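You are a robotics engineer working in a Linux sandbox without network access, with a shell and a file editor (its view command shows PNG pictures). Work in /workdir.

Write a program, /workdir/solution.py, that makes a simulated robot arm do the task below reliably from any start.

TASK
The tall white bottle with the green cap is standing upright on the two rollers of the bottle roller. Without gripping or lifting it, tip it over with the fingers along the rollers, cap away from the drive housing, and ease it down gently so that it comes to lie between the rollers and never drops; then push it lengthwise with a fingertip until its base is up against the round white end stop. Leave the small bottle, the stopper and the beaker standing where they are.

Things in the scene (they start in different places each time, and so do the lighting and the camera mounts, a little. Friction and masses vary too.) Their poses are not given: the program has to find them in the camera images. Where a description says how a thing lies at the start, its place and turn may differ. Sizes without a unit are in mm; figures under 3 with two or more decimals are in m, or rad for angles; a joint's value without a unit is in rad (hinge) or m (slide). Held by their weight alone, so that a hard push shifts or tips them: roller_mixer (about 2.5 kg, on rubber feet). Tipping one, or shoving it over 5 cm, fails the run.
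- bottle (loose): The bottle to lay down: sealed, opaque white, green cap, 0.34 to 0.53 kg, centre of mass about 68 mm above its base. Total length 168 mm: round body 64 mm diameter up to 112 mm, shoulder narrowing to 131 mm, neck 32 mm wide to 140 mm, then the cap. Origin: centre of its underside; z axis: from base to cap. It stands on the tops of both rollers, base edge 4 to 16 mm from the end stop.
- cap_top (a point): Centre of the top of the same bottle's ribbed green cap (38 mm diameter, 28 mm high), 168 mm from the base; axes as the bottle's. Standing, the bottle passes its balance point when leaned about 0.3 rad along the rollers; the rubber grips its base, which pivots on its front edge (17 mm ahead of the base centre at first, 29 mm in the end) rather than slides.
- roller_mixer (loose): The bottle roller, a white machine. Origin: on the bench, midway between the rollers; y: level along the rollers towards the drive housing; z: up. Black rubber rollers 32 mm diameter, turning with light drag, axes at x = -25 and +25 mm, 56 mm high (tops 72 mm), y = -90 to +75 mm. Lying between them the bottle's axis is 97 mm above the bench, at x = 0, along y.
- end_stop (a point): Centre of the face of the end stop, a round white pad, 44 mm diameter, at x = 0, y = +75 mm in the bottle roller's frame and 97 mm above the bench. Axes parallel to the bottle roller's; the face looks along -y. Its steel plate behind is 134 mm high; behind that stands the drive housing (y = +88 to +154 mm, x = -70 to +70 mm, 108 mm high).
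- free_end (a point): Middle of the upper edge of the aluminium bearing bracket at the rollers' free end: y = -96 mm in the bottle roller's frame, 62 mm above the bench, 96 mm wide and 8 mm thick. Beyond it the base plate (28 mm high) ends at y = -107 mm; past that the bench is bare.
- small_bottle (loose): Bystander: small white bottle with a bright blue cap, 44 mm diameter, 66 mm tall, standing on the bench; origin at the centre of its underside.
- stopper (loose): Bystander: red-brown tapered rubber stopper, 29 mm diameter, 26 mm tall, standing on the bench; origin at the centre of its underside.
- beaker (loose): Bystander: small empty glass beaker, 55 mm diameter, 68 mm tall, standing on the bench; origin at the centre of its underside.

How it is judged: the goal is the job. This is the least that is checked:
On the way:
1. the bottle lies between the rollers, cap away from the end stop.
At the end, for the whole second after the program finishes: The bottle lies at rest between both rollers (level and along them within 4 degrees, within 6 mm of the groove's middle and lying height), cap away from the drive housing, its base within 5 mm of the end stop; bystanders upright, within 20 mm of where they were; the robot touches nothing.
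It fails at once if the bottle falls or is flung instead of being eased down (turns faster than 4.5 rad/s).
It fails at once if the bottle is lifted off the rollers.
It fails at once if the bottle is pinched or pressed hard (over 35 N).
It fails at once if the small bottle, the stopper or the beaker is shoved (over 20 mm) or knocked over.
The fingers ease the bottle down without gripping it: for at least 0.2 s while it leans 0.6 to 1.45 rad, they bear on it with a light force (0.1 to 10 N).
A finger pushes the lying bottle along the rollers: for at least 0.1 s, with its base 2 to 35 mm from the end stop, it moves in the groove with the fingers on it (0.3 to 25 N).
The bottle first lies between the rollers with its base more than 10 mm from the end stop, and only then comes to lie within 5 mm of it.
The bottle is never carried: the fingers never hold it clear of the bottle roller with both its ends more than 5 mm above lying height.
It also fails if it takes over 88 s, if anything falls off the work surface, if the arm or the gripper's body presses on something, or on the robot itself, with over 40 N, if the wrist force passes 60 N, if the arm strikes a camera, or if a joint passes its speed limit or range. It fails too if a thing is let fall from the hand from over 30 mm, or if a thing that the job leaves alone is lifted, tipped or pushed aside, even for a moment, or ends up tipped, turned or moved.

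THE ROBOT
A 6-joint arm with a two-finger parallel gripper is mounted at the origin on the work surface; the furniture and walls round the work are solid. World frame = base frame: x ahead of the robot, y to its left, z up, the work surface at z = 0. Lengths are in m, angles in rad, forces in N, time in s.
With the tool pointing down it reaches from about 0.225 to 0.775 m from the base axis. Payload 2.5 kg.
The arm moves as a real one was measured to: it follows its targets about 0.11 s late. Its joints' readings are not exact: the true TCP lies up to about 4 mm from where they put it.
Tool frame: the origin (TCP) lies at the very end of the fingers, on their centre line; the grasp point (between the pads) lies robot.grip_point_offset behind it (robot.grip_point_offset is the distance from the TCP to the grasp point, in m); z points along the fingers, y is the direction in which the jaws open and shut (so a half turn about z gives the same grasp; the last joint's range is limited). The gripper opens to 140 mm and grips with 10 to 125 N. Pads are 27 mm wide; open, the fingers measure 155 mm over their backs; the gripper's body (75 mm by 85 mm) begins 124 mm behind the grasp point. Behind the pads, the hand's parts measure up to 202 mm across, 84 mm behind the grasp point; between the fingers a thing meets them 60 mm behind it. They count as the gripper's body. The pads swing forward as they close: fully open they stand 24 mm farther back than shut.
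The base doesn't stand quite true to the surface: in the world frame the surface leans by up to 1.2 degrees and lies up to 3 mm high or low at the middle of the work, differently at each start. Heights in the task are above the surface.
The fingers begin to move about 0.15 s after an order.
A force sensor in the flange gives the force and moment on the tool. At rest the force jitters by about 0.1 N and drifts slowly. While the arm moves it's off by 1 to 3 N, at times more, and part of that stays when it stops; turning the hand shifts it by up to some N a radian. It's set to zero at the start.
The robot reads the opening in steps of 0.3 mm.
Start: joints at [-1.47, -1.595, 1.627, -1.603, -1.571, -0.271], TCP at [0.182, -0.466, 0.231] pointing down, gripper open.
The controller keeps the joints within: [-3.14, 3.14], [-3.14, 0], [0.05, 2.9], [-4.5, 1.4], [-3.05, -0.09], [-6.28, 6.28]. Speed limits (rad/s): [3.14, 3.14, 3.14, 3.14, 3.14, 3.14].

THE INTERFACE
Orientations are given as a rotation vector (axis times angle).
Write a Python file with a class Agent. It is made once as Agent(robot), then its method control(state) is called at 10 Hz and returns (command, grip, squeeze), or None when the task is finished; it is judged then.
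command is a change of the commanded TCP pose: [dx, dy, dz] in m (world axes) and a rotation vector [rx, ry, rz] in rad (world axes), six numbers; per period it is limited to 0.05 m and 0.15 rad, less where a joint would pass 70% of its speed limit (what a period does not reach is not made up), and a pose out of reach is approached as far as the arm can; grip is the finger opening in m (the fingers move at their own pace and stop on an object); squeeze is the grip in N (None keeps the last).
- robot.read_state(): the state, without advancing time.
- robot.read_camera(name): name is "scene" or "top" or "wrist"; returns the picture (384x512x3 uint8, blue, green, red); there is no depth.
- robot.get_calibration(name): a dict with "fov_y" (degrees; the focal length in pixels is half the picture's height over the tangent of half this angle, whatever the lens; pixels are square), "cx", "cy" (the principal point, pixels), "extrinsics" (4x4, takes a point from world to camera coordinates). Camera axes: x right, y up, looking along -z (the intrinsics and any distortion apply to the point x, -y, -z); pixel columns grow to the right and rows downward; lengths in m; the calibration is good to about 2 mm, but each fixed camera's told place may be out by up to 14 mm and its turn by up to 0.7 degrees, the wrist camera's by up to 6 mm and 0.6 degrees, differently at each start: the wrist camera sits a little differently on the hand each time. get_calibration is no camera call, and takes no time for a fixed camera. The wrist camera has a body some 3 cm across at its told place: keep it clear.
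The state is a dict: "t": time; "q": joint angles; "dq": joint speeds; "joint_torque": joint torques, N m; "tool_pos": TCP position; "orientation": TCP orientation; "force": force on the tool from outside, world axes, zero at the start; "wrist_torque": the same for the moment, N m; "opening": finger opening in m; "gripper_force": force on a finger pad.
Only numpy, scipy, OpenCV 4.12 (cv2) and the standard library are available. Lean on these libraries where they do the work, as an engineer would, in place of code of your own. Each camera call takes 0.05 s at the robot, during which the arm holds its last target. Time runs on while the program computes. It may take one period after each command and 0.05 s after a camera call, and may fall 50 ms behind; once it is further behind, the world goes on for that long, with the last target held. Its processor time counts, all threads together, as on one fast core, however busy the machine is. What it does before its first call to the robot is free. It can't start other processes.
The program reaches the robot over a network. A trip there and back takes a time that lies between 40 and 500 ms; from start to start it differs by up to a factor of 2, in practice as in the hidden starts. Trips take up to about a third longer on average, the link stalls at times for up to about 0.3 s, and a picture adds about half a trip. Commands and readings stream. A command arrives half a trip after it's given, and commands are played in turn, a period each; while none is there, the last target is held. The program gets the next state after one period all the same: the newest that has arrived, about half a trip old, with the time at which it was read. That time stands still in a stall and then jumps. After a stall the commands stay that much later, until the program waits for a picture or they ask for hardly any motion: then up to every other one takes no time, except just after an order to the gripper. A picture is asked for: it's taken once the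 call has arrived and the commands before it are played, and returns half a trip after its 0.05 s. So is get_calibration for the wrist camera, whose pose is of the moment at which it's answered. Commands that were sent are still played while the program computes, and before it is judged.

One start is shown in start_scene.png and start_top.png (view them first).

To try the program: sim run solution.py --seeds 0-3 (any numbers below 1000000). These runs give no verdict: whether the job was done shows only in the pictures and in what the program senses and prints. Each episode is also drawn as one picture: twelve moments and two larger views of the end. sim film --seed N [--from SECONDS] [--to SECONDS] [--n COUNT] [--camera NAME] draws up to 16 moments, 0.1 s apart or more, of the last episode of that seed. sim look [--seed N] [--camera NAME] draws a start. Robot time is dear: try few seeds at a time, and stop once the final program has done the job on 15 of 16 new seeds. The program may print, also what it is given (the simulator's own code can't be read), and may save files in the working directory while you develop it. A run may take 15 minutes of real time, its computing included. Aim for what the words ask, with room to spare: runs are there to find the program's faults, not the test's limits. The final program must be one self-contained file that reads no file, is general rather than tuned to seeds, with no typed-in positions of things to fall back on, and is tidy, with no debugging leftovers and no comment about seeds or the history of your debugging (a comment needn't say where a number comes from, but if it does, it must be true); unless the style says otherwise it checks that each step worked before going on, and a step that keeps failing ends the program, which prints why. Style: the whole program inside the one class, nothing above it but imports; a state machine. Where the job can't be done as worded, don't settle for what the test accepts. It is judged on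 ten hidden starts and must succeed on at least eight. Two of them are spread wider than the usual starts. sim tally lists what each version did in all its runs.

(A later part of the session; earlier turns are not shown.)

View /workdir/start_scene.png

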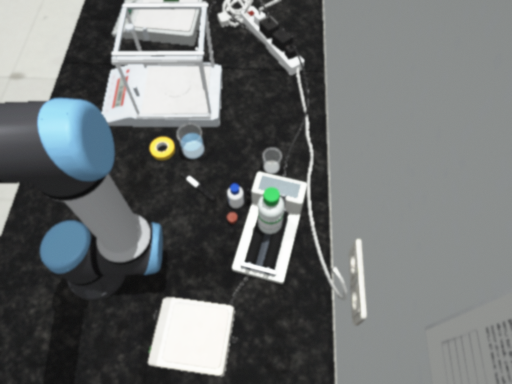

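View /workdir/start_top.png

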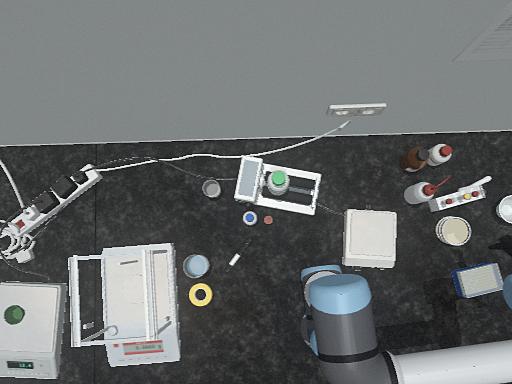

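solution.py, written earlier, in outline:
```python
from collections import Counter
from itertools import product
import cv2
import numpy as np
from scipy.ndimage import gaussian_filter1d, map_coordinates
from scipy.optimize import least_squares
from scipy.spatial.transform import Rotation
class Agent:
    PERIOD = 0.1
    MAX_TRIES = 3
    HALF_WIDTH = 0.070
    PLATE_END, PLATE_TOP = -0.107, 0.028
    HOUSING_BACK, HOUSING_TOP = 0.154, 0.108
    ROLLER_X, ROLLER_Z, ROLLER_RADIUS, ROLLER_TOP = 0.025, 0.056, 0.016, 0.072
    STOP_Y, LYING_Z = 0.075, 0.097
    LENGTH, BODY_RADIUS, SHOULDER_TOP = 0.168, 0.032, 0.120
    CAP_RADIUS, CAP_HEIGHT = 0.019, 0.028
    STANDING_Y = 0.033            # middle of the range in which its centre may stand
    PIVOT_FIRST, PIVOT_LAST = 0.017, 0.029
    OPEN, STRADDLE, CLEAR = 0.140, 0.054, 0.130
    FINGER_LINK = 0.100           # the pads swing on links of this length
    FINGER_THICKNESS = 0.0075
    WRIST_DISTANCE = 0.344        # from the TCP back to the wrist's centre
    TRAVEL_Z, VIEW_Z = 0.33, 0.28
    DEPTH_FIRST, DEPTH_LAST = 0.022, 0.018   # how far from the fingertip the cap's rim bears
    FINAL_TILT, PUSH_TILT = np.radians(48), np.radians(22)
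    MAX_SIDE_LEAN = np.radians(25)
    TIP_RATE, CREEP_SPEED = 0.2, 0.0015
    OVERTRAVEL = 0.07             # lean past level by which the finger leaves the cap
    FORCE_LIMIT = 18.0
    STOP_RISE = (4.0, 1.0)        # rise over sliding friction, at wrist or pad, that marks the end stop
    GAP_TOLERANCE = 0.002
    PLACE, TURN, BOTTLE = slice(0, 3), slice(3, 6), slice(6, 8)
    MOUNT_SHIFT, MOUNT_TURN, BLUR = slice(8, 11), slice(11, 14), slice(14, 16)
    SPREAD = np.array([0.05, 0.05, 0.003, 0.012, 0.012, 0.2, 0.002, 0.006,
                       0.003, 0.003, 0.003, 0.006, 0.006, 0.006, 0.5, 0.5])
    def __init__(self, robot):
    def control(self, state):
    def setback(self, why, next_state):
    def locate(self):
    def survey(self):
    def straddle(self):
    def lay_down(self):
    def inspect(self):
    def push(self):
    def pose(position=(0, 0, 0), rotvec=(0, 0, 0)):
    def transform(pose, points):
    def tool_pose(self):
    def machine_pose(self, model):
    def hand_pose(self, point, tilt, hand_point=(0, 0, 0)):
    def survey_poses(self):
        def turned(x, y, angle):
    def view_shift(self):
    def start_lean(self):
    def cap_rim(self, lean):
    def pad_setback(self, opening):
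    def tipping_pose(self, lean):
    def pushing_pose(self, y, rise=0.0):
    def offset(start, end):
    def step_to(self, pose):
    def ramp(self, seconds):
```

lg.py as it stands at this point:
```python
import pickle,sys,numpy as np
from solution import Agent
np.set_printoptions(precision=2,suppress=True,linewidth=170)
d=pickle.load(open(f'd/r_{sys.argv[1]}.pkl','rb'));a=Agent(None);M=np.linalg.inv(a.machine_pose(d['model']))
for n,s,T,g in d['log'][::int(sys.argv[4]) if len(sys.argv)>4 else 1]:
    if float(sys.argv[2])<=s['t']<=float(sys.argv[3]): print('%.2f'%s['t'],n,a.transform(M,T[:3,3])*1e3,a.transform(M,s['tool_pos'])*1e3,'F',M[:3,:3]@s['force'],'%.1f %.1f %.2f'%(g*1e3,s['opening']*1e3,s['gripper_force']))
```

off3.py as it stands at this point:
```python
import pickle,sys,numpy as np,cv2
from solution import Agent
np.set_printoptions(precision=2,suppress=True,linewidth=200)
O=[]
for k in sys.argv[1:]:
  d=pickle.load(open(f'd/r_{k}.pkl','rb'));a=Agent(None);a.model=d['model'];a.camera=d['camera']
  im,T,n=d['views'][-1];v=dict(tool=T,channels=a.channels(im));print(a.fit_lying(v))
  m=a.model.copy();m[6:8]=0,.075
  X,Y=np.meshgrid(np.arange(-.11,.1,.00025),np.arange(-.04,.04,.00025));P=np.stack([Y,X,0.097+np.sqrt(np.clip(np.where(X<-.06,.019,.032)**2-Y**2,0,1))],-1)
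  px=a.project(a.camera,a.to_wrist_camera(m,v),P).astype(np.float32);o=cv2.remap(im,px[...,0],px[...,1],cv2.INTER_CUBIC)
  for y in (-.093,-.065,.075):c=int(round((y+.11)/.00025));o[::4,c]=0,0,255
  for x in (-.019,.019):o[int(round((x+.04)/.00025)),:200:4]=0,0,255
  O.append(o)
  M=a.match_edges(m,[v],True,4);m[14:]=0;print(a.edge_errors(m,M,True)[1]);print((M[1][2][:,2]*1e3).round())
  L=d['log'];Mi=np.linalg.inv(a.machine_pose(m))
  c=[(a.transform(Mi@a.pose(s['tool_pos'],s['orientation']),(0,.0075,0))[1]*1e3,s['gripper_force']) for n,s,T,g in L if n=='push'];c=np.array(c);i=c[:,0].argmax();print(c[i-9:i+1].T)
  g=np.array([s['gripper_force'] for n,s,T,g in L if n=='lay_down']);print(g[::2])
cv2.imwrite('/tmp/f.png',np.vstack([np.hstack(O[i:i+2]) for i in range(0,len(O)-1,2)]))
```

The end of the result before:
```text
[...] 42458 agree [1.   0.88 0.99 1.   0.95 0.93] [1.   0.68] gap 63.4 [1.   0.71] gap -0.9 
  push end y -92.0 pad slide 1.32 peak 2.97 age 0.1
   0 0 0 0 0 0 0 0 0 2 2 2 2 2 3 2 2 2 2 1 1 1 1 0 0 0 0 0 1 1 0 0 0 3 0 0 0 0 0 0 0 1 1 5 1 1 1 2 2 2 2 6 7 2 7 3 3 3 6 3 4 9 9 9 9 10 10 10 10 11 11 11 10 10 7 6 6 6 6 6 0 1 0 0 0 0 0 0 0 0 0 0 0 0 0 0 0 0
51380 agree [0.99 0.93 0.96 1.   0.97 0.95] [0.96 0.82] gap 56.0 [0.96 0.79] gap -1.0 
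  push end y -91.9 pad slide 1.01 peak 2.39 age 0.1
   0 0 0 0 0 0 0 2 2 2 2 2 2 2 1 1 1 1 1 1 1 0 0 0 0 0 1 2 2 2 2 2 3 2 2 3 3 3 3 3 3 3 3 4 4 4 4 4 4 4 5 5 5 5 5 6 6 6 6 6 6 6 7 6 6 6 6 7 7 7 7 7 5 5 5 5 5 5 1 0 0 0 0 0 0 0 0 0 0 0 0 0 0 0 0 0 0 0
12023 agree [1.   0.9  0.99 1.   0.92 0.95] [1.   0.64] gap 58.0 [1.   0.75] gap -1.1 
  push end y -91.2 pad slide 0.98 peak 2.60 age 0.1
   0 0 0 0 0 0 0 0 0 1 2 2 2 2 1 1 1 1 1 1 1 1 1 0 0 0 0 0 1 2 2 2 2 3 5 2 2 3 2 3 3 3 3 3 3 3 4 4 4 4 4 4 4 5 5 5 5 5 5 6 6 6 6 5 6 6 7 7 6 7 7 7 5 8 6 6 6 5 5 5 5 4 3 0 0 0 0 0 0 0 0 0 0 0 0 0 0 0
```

```bash
cd /workdir; python3 lg.py 42458 17 21; sim film --seed 6 --from 17.2 --to 22.7 --n 12 --camera wrist | tee o2; python3 -c "
import cv2,numpy as np
im=cv2.imread(open('o2').read().split()[-1]);print(im.shape)
O=[cv2.resize(im[r*225+85:r*225+185,c*300+70:c*300+210],None,fx=3.3,fy=3.3,interpolation=2) for r in range(3) for c in range(4)]
o=np.vstack([np.hstack(O[i:i+4]) for i in (0,4,8)]);cv2.imwrite('/tmp/t.png',(255*(o/255)**.55).astype(np.uint8))"
```

View /tmp/t.png

```text
17.03 lay_down [  2.77 -38.28 203.32] [  3.11 -26.9  208.18] F [ 1.29 -5.55 -0.9 ] 56.2 53.9 0.00
17.05 lay_down [  2.68 -40.15 202.13] [  3.1  -27.39 208.01] F [ 1.   -4.97 -0.33] 57.9 53.9 0.00
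17.23 lay_down [  2.59 -41.99 200.89] [  2.98 -32.4  206.16] F [ 0.19 -4.72 -0.38] 59.6 53.9 0.13
17.33 lay_down [  2.49 -43.8  199.62] [  2.9  -35.28 204.95] F [ 0.43 -3.86 -1.21] 61.4 54.2 0.08
17.43 lay_down [  2.39 -45.59 198.31] [  2.82 -37.47 203.8 ] F [ 1.01 -3.66 -0.56] 63.1 55.3 0.00
17.53 lay_down [  2.28 -47.34 196.96] [  2.72 -39.39 202.61] F [ 1.56 -3.95 -0.42] 64.8 57.0 0.00
17.63 lay_down [  2.17 -49.06 195.56] [  2.63 -41.25 201.4 ] F [ 0.31 -4.01 -0.95] 66.5 58.6 0.00
17.73 lay_down [  2.05 -50.74 194.14] [  2.53 -42.93 200.25] F [ 1.07 -4.84 -0.58] 68.2 59.7 0.27
17.83 lay_down [  1.93 -52.4  192.67] [  2.42 -44.87 198.84] F [ 1.17 -4.38 -0.66] 70.0 62.0 0.00
17.93 lay_down [  1.81 -54.01 191.17] [  2.32 -46.65 197.51] F [ 1.01 -4.58 -0.36] 71.7 63.7 0.01
18.03 lay_down [  1.7  -55.59 189.63] [  2.2  -48.38 196.13] F [ 0.66 -4.01 -0.58] 73.4 65.4 0.01
18.13 lay_down [  1.59 -57.14 188.05] [  2.08 -50.09 194.71] F [ 0.96 -4.32 -0.22] 75.1 67.1 0.02
18.23 lay_down [  1.47 -58.64 186.44] [  1.96 -51.75 193.26] F [ 0.89 -3.81  0.05] 76.8 68.8 0.03
18.33 lay_down [  1.36 -60.11 184.79] [  1.85 -53.39 191.77] F [ 0.5  -4.98 -0.13] 78.6 70.9 0.04
18.43 lay_down [  1.24 -61.54 183.11] [  1.73 -54.99 190.24] F [ 1.15 -4.04 -0.56] 80.3 72.5 0.05
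18.53 lay_down [  1.12 -62.93 181.39] [  1.62 -56.55 188.68] F [ 0.93 -3.54  0.02] 82.0 74.2 0.06
18.63 lay_down [  1.   -64.27 179.65] [  1.5  -58.07 187.08] F [ 0.52 -4.2  -0.51] 83.7 75.9 0.07
18.73 lay_down [  0.87 -65.58 177.87] [  1.39 -59.44 185.58] F [ 1.04 -5.23 -0.51] 85.4 77.0 0.46
18.83 lay_down [  0.75 -66.84 176.06] [  1.27 -61.01 183.78] F [ 0.68 -3.94 -0.59] 87.2 79.3 0.10
18.93 lay_down [  0.62 -68.05 174.22] [  1.15 -62.42 182.08] F [ 0.59 -4.22 -0.36] 88.9 81.0 0.12
19.03 lay_down [  0.49 -69.22 172.35] [  1.03 -63.79 180.34] F [ 0.53 -3.3  -0.45] 90.6 82.7 0.13
19.13 lay_down [  0.36 -70.35 170.44] [  0.91 -65.11 178.58] F [ 0.89 -3.67 -0.56] 92.3 84.4 0.15
19.23 lay_down [  0.22 -71.43 168.52] [  0.78 -66.39 176.77] F [ 0.79 -3.67 -0.85] 94.0 86.1 0.17
19.33 lay_down [  0.08 -72.46 166.56] [  0.65 -67.63 174.95] F [ 1.18 -3.68 -0.6 ] 95.8 87.8 0.18
19.43 lay_down [ -0.06 -73.45 164.58] [  0.53 -68.82 173.09] F [ 1.7  -4.3   0.09] 97.5 89.5 0.20
19.52 lay_down [ -0.2  -74.38 162.57] [  0.4  -69.88 171.35] F [ 0.4  -5.3  -0.69] 99.2 90.5 0.64
19.62 lay_down [ -0.34 -75.26 160.53] [  0.26 -70.98 169.43] F [ 1.24 -5.35 -0.47] 100.9 92.2 0.66
19.73 lay_down [ -0.49 -76.1  158.48] [  0.12 -72.13 167.33] F [ 1.32 -4.24 -0.02] 102.6 94.9 0.25
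19.82 lay_down [ -0.64 -76.88 156.4 ] [ -0.02 -73.05 165.51] F [ 1.23 -5.55 -0.7 ] 104.4 95.6 0.71
19.93 lay_down [ -0.79 -77.61 154.29] [ -0.17 -74.1  163.35] F [ 0.9  -3.81 -0.79] 106.1 98.3 0.28
20.03 lay_down [ -0.94 -78.29 152.17] [ -0.31 -75.   161.33] F [ 1.1  -3.39  0.14] 107.8 100.0 0.30
20.13 lay_down [ -1.1  -78.92 150.02] [ -0.45 -75.86 159.28] F [ 1.32 -3.16 -0.56] 109.5 101.7 0.30
20.15 lay_down [ -1.26 -79.49 147.86] [ -0.48 -75.97 158.94] F [ 1.08 -3.11 -1.49] 111.2 102.4 0.57
20.33 lay_down [ -1.42 -80.   145.67] [ -0.75 -77.42 155.11] F [ 0.49 -3.81 -0.91] 113.0 105.1 0.33
20.43 lay_down [ -1.58 -80.46 143.47] [ -0.91 -78.12 153.02] F [ 0.68 -3.45 -0.54] 114.7 106.8 0.35
20.53 lay_down [ -1.75 -80.86 141.26] [ -1.05 -78.74 151.01] F [-0.04 -5.96 -0.82] 116.4 107.8 0.90
20.62 lay_down [ -1.91 -81.21 139.02] [ -1.2  -79.26 149.05] F [ 0.59 -6.04 -1.45] 118.1 109.5 0.85
20.73 lay_down [ -2.08 -81.5  136.78] [ -1.36 -79.8  146.88] F [ 0.62 -5.34 -1.5 ] 119.8 111.2 0.87
20.83 lay_down [ -2.26 -81.73 134.51] [ -1.53 -80.35 144.51] F [ 0.86 -5.46 -0.96] 121.6 112.9 0.94
20.93 lay_down [ -2.43 -81.9  132.24] [ -1.69 -80.79 142.29] F [ 0.75 -5.68 -1.63] 123.3 114.6 0.98
picture: /workdir/pics/part_2_6.png
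(675, 1200, 3)
```

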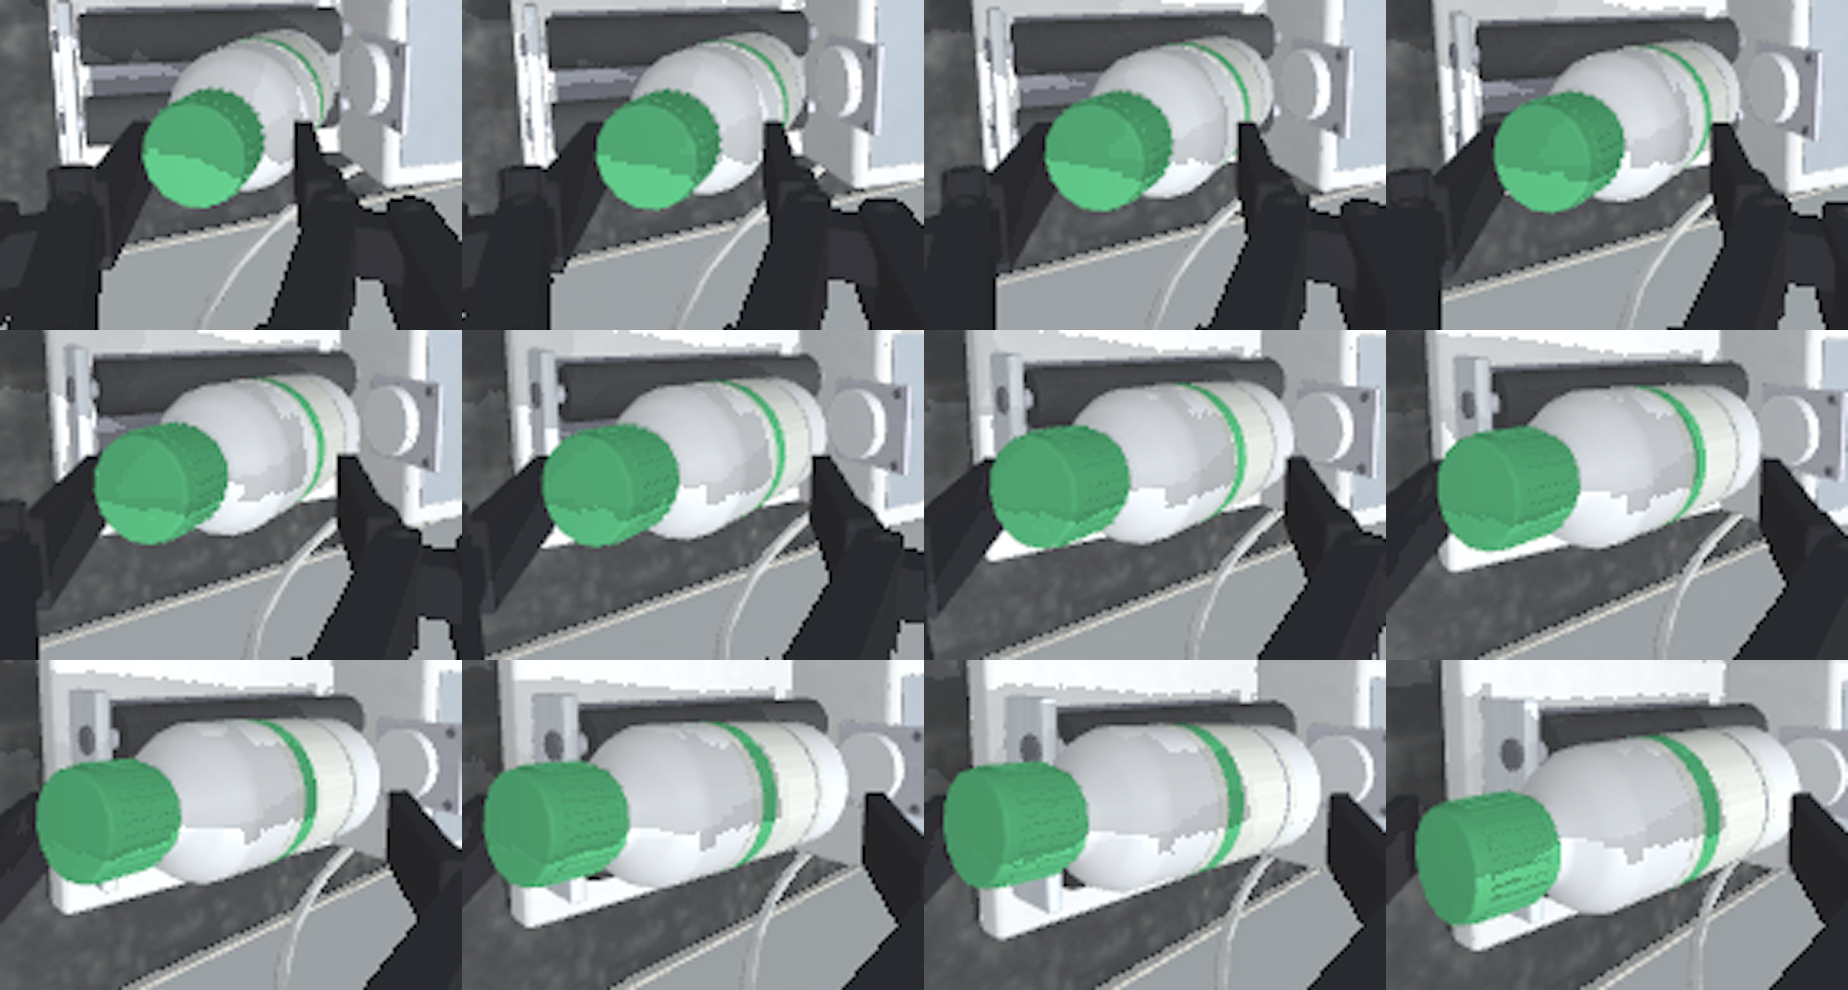

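```bash
cd /workdir; cat > ov.py <<'E'
import pickle,sys,numpy as np,cv2
from solution import Agent
from scipy.optimize import brentq
d=pickle.load(open(f'd/r_{sys.argv[1]}.pkl','rb'));a=Agent(None);a.model=d['model'];a.camera=d['camera']
im=cv2.imread(sys.argv[2]);ts=np.linspace(float(sys.argv[3]),float(sys.argv[4]),int(sys.argv[5]));O=[]
S=[s for n,s,T,g in d['log']];Mi=np.linalg.inv(a.machine_pose(a.model));K=3.3
for i,t in enumerate(ts):
    r,c=divmod(i,4);s=min(S,key=lambda s:abs(s['t']-t));o=s['opening'];T=Mi@a.pose(s['tool_pos'],s['orientation']);Ti=np.linalg.inv(T)
    f=cv2.resize(im[r*225+85:r*225+185,c*300+55:c*300+195],None,fx=K,fy=K,interpolation=2);f=(255*(f/255)**.55).astype(np.uint8)
    P=lambda p:((((a.project(a.camera,np.linalg.inv(a.mount(a.model)),p)+.5)*300/512)-(55,85))*K).round().astype(np.int32)
    sb=a.pad_setback(o)
    cv2.polylines(f,[P([(x,-o/2,-sb-z) for x,z in((-.0135,0),(.0135,0),(.0135,.04),(-.0135,.04))])],True,(0,255,255))
    l=brentq(lambda l:a.transform(Ti,a.cap_rim(l))[1]+o/2,0,1.9);E=a.cap_rim(l);rr=np.array([0,np.cos(l),np.sin(l)])
    cv2.polylines(f,[P(a.transform(Ti,[E+.019*rr*(1-np.cos(u))+(.019*np.sin(u),0,0) for u in np.linspace(0,6.28,40)]))],True,(0,0,255))
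    cv2.circle(f,tuple(P(a.transform(Ti,E))),3,(255,0,0),-1);cv2.putText(f,'%.2f'%l,(5,20),0,.7,(0,0,255),2);O.append(f)
cv2.imwrite('/tmp/t.png',np.vstack([np.hstack(O[i:i+4]) for i in range(0,len(O),4)]))
E
python3 ov.py 42458 pics/part_2_6.png 17.2 22.7 12
```

View /tmp/t.png

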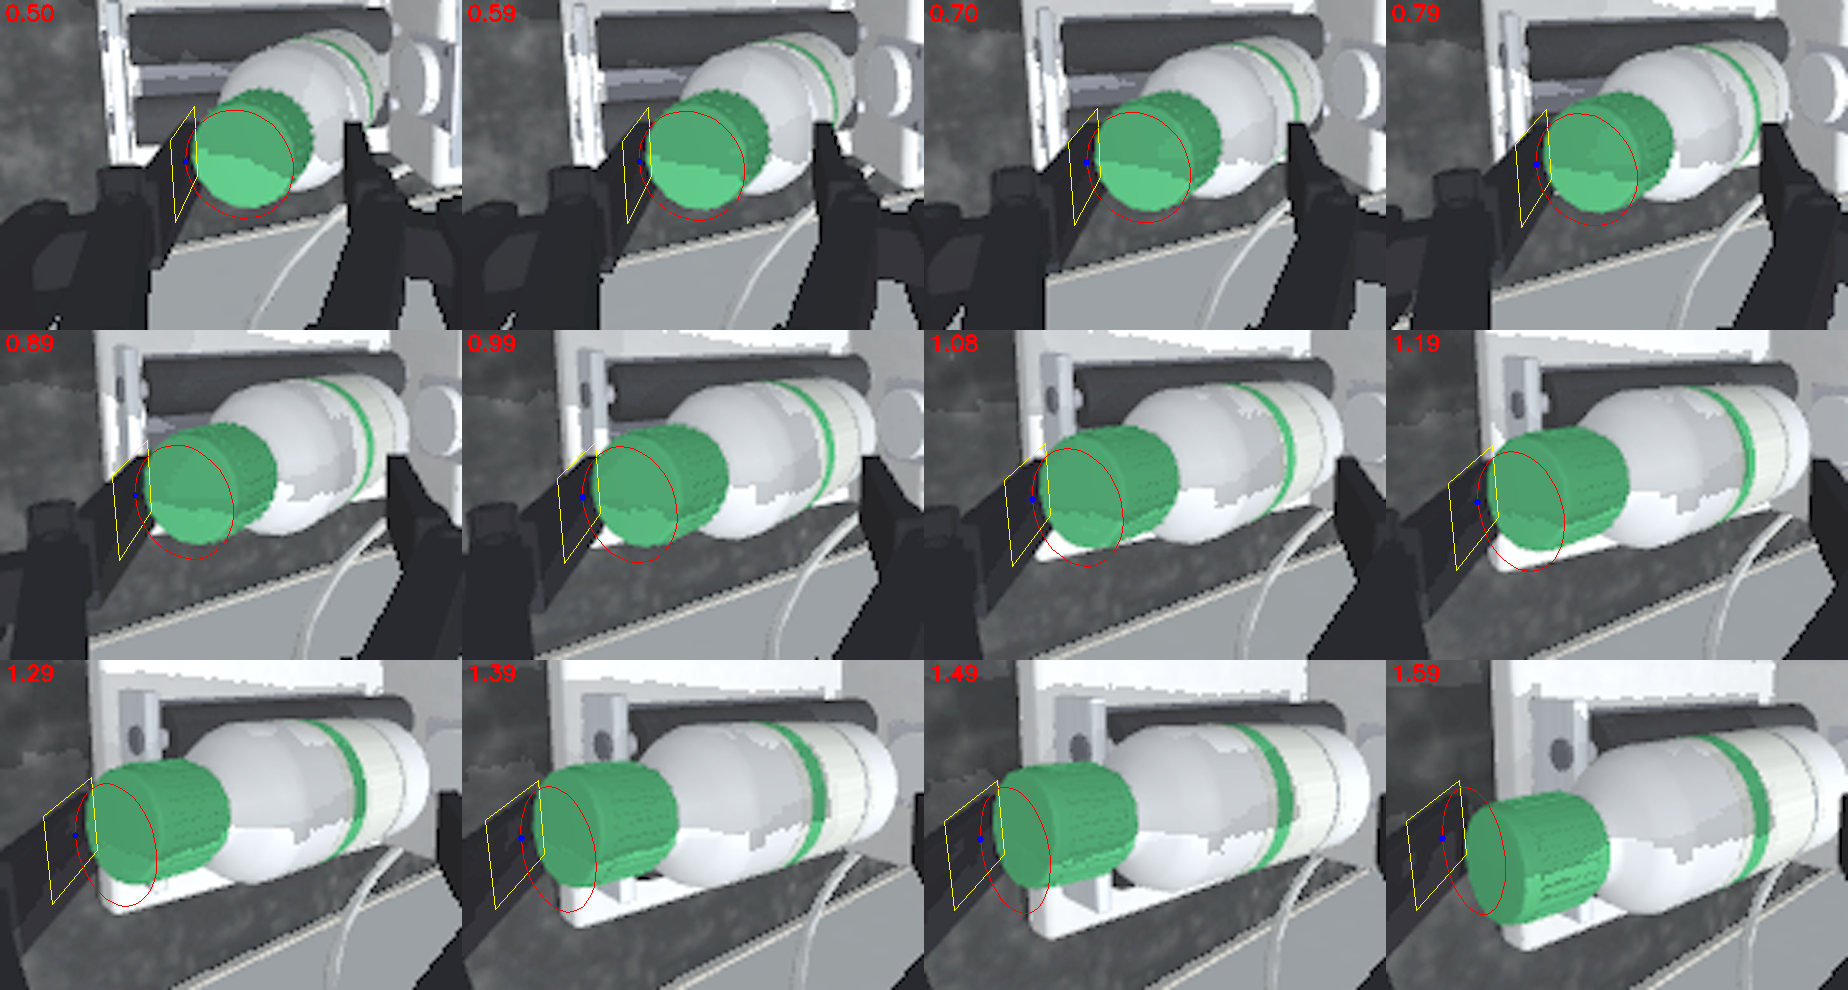

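```bash
cd /workdir; cat > ov.py <<'E'
import pickle,sys,numpy as np,cv2,subprocess
from solution import Agent
from scipy.optimize import least_squares
np.set_printoptions(precision=1,suppress=True,linewidth=200)
O=[]
for arg in sys.argv[1:]:
  seed,k=arg.split(':')
  d=pickle.load(open(f'd/r_{k}.pkl','rb'));a=Agent(None);a.model=d['model'];a.camera=dict(d['camera'],cx=255.5,cy=191.5)
  t0=round([s['t'] for n,s,T,g in d['log'] if n=='lay_down'][0],1);ts=t0+np.arange(16)*.5+.9
  im=cv2.imread(subprocess.run(f'sim film --seed {seed} --from {ts[0]:.1f} --to {ts[-1]:.1f} --n 16 --camera wrist',shell=True,capture_output=True,text=True).stdout.split()[-1])
  S=[s for n,s,T,g in d['log']];Mi=np.linalg.inv(a.machine_pose(a.model));K=3.3;R=[]
  tt=[s['t'] for s in S];I=lambda key,t:np.array([np.interp(t,tt,c) for c in np.array([s[key] for s in S]).reshape(len(S),-1).T])
  for i,t in enumerate(ts):
    r,c=divmod(i,4);s=min(S,key=lambda s:abs(s['t']-t));o=s['opening'];T=Mi@a.pose(s['tool_pos'],s['orientation']);Ti=np.linalg.inv(T)
    f=cv2.resize(im[r*225+85:r*225+185,c*300+55:c*300+195],None,fx=K,fy=K,interpolation=2)
    Pf=lambda p:((((a.project(a.camera,np.linalg.inv(a.mount(a.model)),p)+.5)*300/512)-(55,85))*K-.5);P=lambda p:Pf(p).round().astype(np.int32)
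    n_,lab,st,_=cv2.connectedComponentsWithStats(a.channels(f)[2]);mk=(lab==1+st[1:,4].argmax()).astype(np.uint8)
    ct=cv2.convexHull(cv2.findContours(mk,0,1)[0][0])[:,0].astype(float);U=np.array([(np.cos(u),np.sin(u)) for u in np.linspace(0,6.28,36)]).T
    f=(255*(f/255)**.55).astype(np.uint8);sb=a.pad_setback(o)
    def cap(p):
        l,x,dy=p;E=a.cap_rim(l)*[0,1,1]+(x*1e-3,0,0);rr=np.array([0,np.cos(l),np.sin(l)]);ax=np.array([0,-np.sin(l),np.cos(l)]);E=E+ax*dy*1e-3
        return E,a.transform(Ti,[E+.019*rr+rad*(np.sin(u)*np.array([1,0,0])-rr*np.cos(u))-ax*h for h,rad in((0,.0175),(.002,.0193),(.026,.0193)) for u in np.linspace(0,6.28,30)])
    p=least_squares(lambda p:np.r_[(Pf(cap(p)[1])@U).max(0)-(ct@U).max(0),p[2]*4],[.05+.2*(t-t0-.5),0,0],loss='soft_l1').x
    E,pts=cap(p);e=a.transform(Ti,E);R.append((p[0]*10,p[1],p[2],e[0]*1e3,(e[1]+o/2)*1e3,(-e[2]-sb)*1e3))
    cv2.polylines(f,[P([(x,-o/2,-sb-z) for x,z in((-.0135,0),(.0135,0),(.0135,.04),(-.0135,.04))])],True,(0,255,255))
    cv2.polylines(f,[cv2.convexHull(P(pts))],True,(0,0,255))
    for q in P(a.transform(Ti,a.machine_edges(a.transform(T,(.071,0,-.223)))[0])):cv2.circle(f,tuple(q),2,(255,0,255),-1)
    cv2.circle(f,tuple(P(e)),3,(255,0,0),-1);cv2.putText(f,'%.2f'%p[0],(5,20),0,.7,(0,0,255),2)
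    if i in(3,9,13,15):O.append(f)
  print('seed',seed,'bottle x %.1f'%(a.model[6]*1e3))
  for n,r in zip(('lean*10','x mach','axial','pad x','pad gap','depth'),np.array(R).T):print('  %8s'%n,r)
cv2.imwrite('/tmp/t.png',np.vstack([np.hstack(O[i:i+4]) for i in range(0,len(O),4)][:4]))
E
python3 ov.py 6:42458 1:88630 21:51380 13:12023
```

View /tmp/t.png

```text
seed 6 bottle x 4.1
   lean*10 [ 0.2  1.2  2.3  3.4  5.2  6.2  7.2  8.2  9.1 10.  11.  12.  12.9 13.9 14.8 15.4]
    x mach [ 4.5  4.3  1.9  0.2 -2.  -2.6 -3.2 -4.1 -5.2 -6.  -6.9 -7.6 -8.4 -9.1 -9.6 -0.5]
     axial [-4.3 -5.4 -4.3 -5.3 -4.2 -3.3 -3.1 -2.4 -1.1 -0.5 -0.3 -0.3 -0.2 -0.5 -0.3 -0.7]
     pad x [-0.9 -0.7  1.5  3.   5.   5.4  5.7  6.3  7.1  7.6  8.2  8.5  9.   9.3  9.5  0.4]
   pad gap [16.3 16.1 15.2 13.5  0.   0.4  0.6  0.7  1.1  1.2  2.1  2.2  2.7  3.3  3.7  9.5]
     depth [16.7 15.9 17.3 16.5 15.4 16.2 16.  16.5 17.8 18.5 18.5 18.8 18.9 18.6 19.1 24.3]
seed 1 bottle x 1.1
   lean*10 [ 0.4  1.4  2.5  3.6  5.4  6.3  7.3  8.2  9.2 10.2 11.1 12.1 13.1 14.  15.  15.3]
    x mach [ 1.2  2.3  2.9  3.2  3.3  2.6  2.4  1.9  1.5  1.   0.3 -0.2 -1.2 -2.1 -2.4 -2.3]
     axial [-3.4 -3.4 -3.1 -3.2 -1.7 -0.7 -0.4 -0.2 -0.1 -0.1  0.  -0.1 -0.3 -0.7 -1.1 -1.3]
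     pad x [-0.5 -1.6 -2.2 -2.6 -2.6 -2.1 -2.  -1.5 -1.2 -0.9 -0.4 -0.1  0.7  1.4  1.6  0.3]
   pad gap [16.3 15.9 14.7 12.5  0.4  0.6  0.8  1.1  1.3  1.9  2.3  2.8  3.8  4.4  4.6 12.4]
     depth [18.2 18.5 19.  18.9 18.5 19.3 19.5 19.5 19.6 19.7 19.9 20.3 20.6 20.4 20.2 26.2]
seed 21 bottle x 2.3
   lean*10 [ 0.6  1.4  2.7  3.7  5.4  6.5  7.4  8.4  9.5 10.5 11.4 12.2 13.3 14.4 15.2 15.3]
    x mach [ 3.6  3.3  2.7  2.4  1.7  0.9  0.3  0.  -0.6 -0.9 -1.5 -1.8 -2.  -2.6 -0.8  0.1]
     axial [-5.5 -5.  -6.  -5.5 -4.7 -4.8 -3.9 -3.1 -3.  -2.5 -2.1 -2.  -3.3 -4.3 -4.6 -5.2]
     pad x [-1.5 -1.3 -0.8 -0.6 -0.3  0.2  0.5  0.7  1.   1.2  1.6  1.6  1.4  1.6 -0.3  0.4]
   pad gap [15.9 15.4 14.  10.3 -1.1 -1.2 -1.  -0.6  0.5  1.   1.7  1.2  1.9  3.1  3.6 14.8]
     depth [15.7 16.5 15.8 16.1 14.8 14.2 14.9 15.4 15.5 16.  16.5 16.2 14.8 14.1 14.5 22.6]
seed 13 bottle x -0.1
   lean*10 [ 0.1  1.2  2.2  3.3  5.1  6.1  7.1  8.   9.  10.  10.9 11.9 12.7 13.8 14.7 15.2]
    x mach [1.4 2.  2.1 5.2 7.1 7.1 6.6 6.3 6.1 6.2 6.2 6.  6.2 5.6 5.4 0.2]
     axial [-5.8 -5.7 -4.9 -3.8 -2.8 -2.7 -1.5 -0.9 -0.3 -0.2 -0.1 -0.1  0.  -0.9 -1.2 -0.9]
     pad x [-1.8 -2.4 -2.5 -5.6 -7.5 -7.5 -7.1 -6.7 -6.4 -6.5 -6.3 -6.1 -6.3 -5.6 -5.4  0.5]
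   pad gap [15.9 15.8 15.  13.6 -0.1 -0.3 -0.   0.4  0.5  0.8  1.3  1.7  1.1  2.8  3.   8.4]
     depth [15.  15.4 16.6 18.  17.  17.  18.3 18.8 19.4 19.6 19.9 20.1 20.  19.4 19.6 23.1]
```

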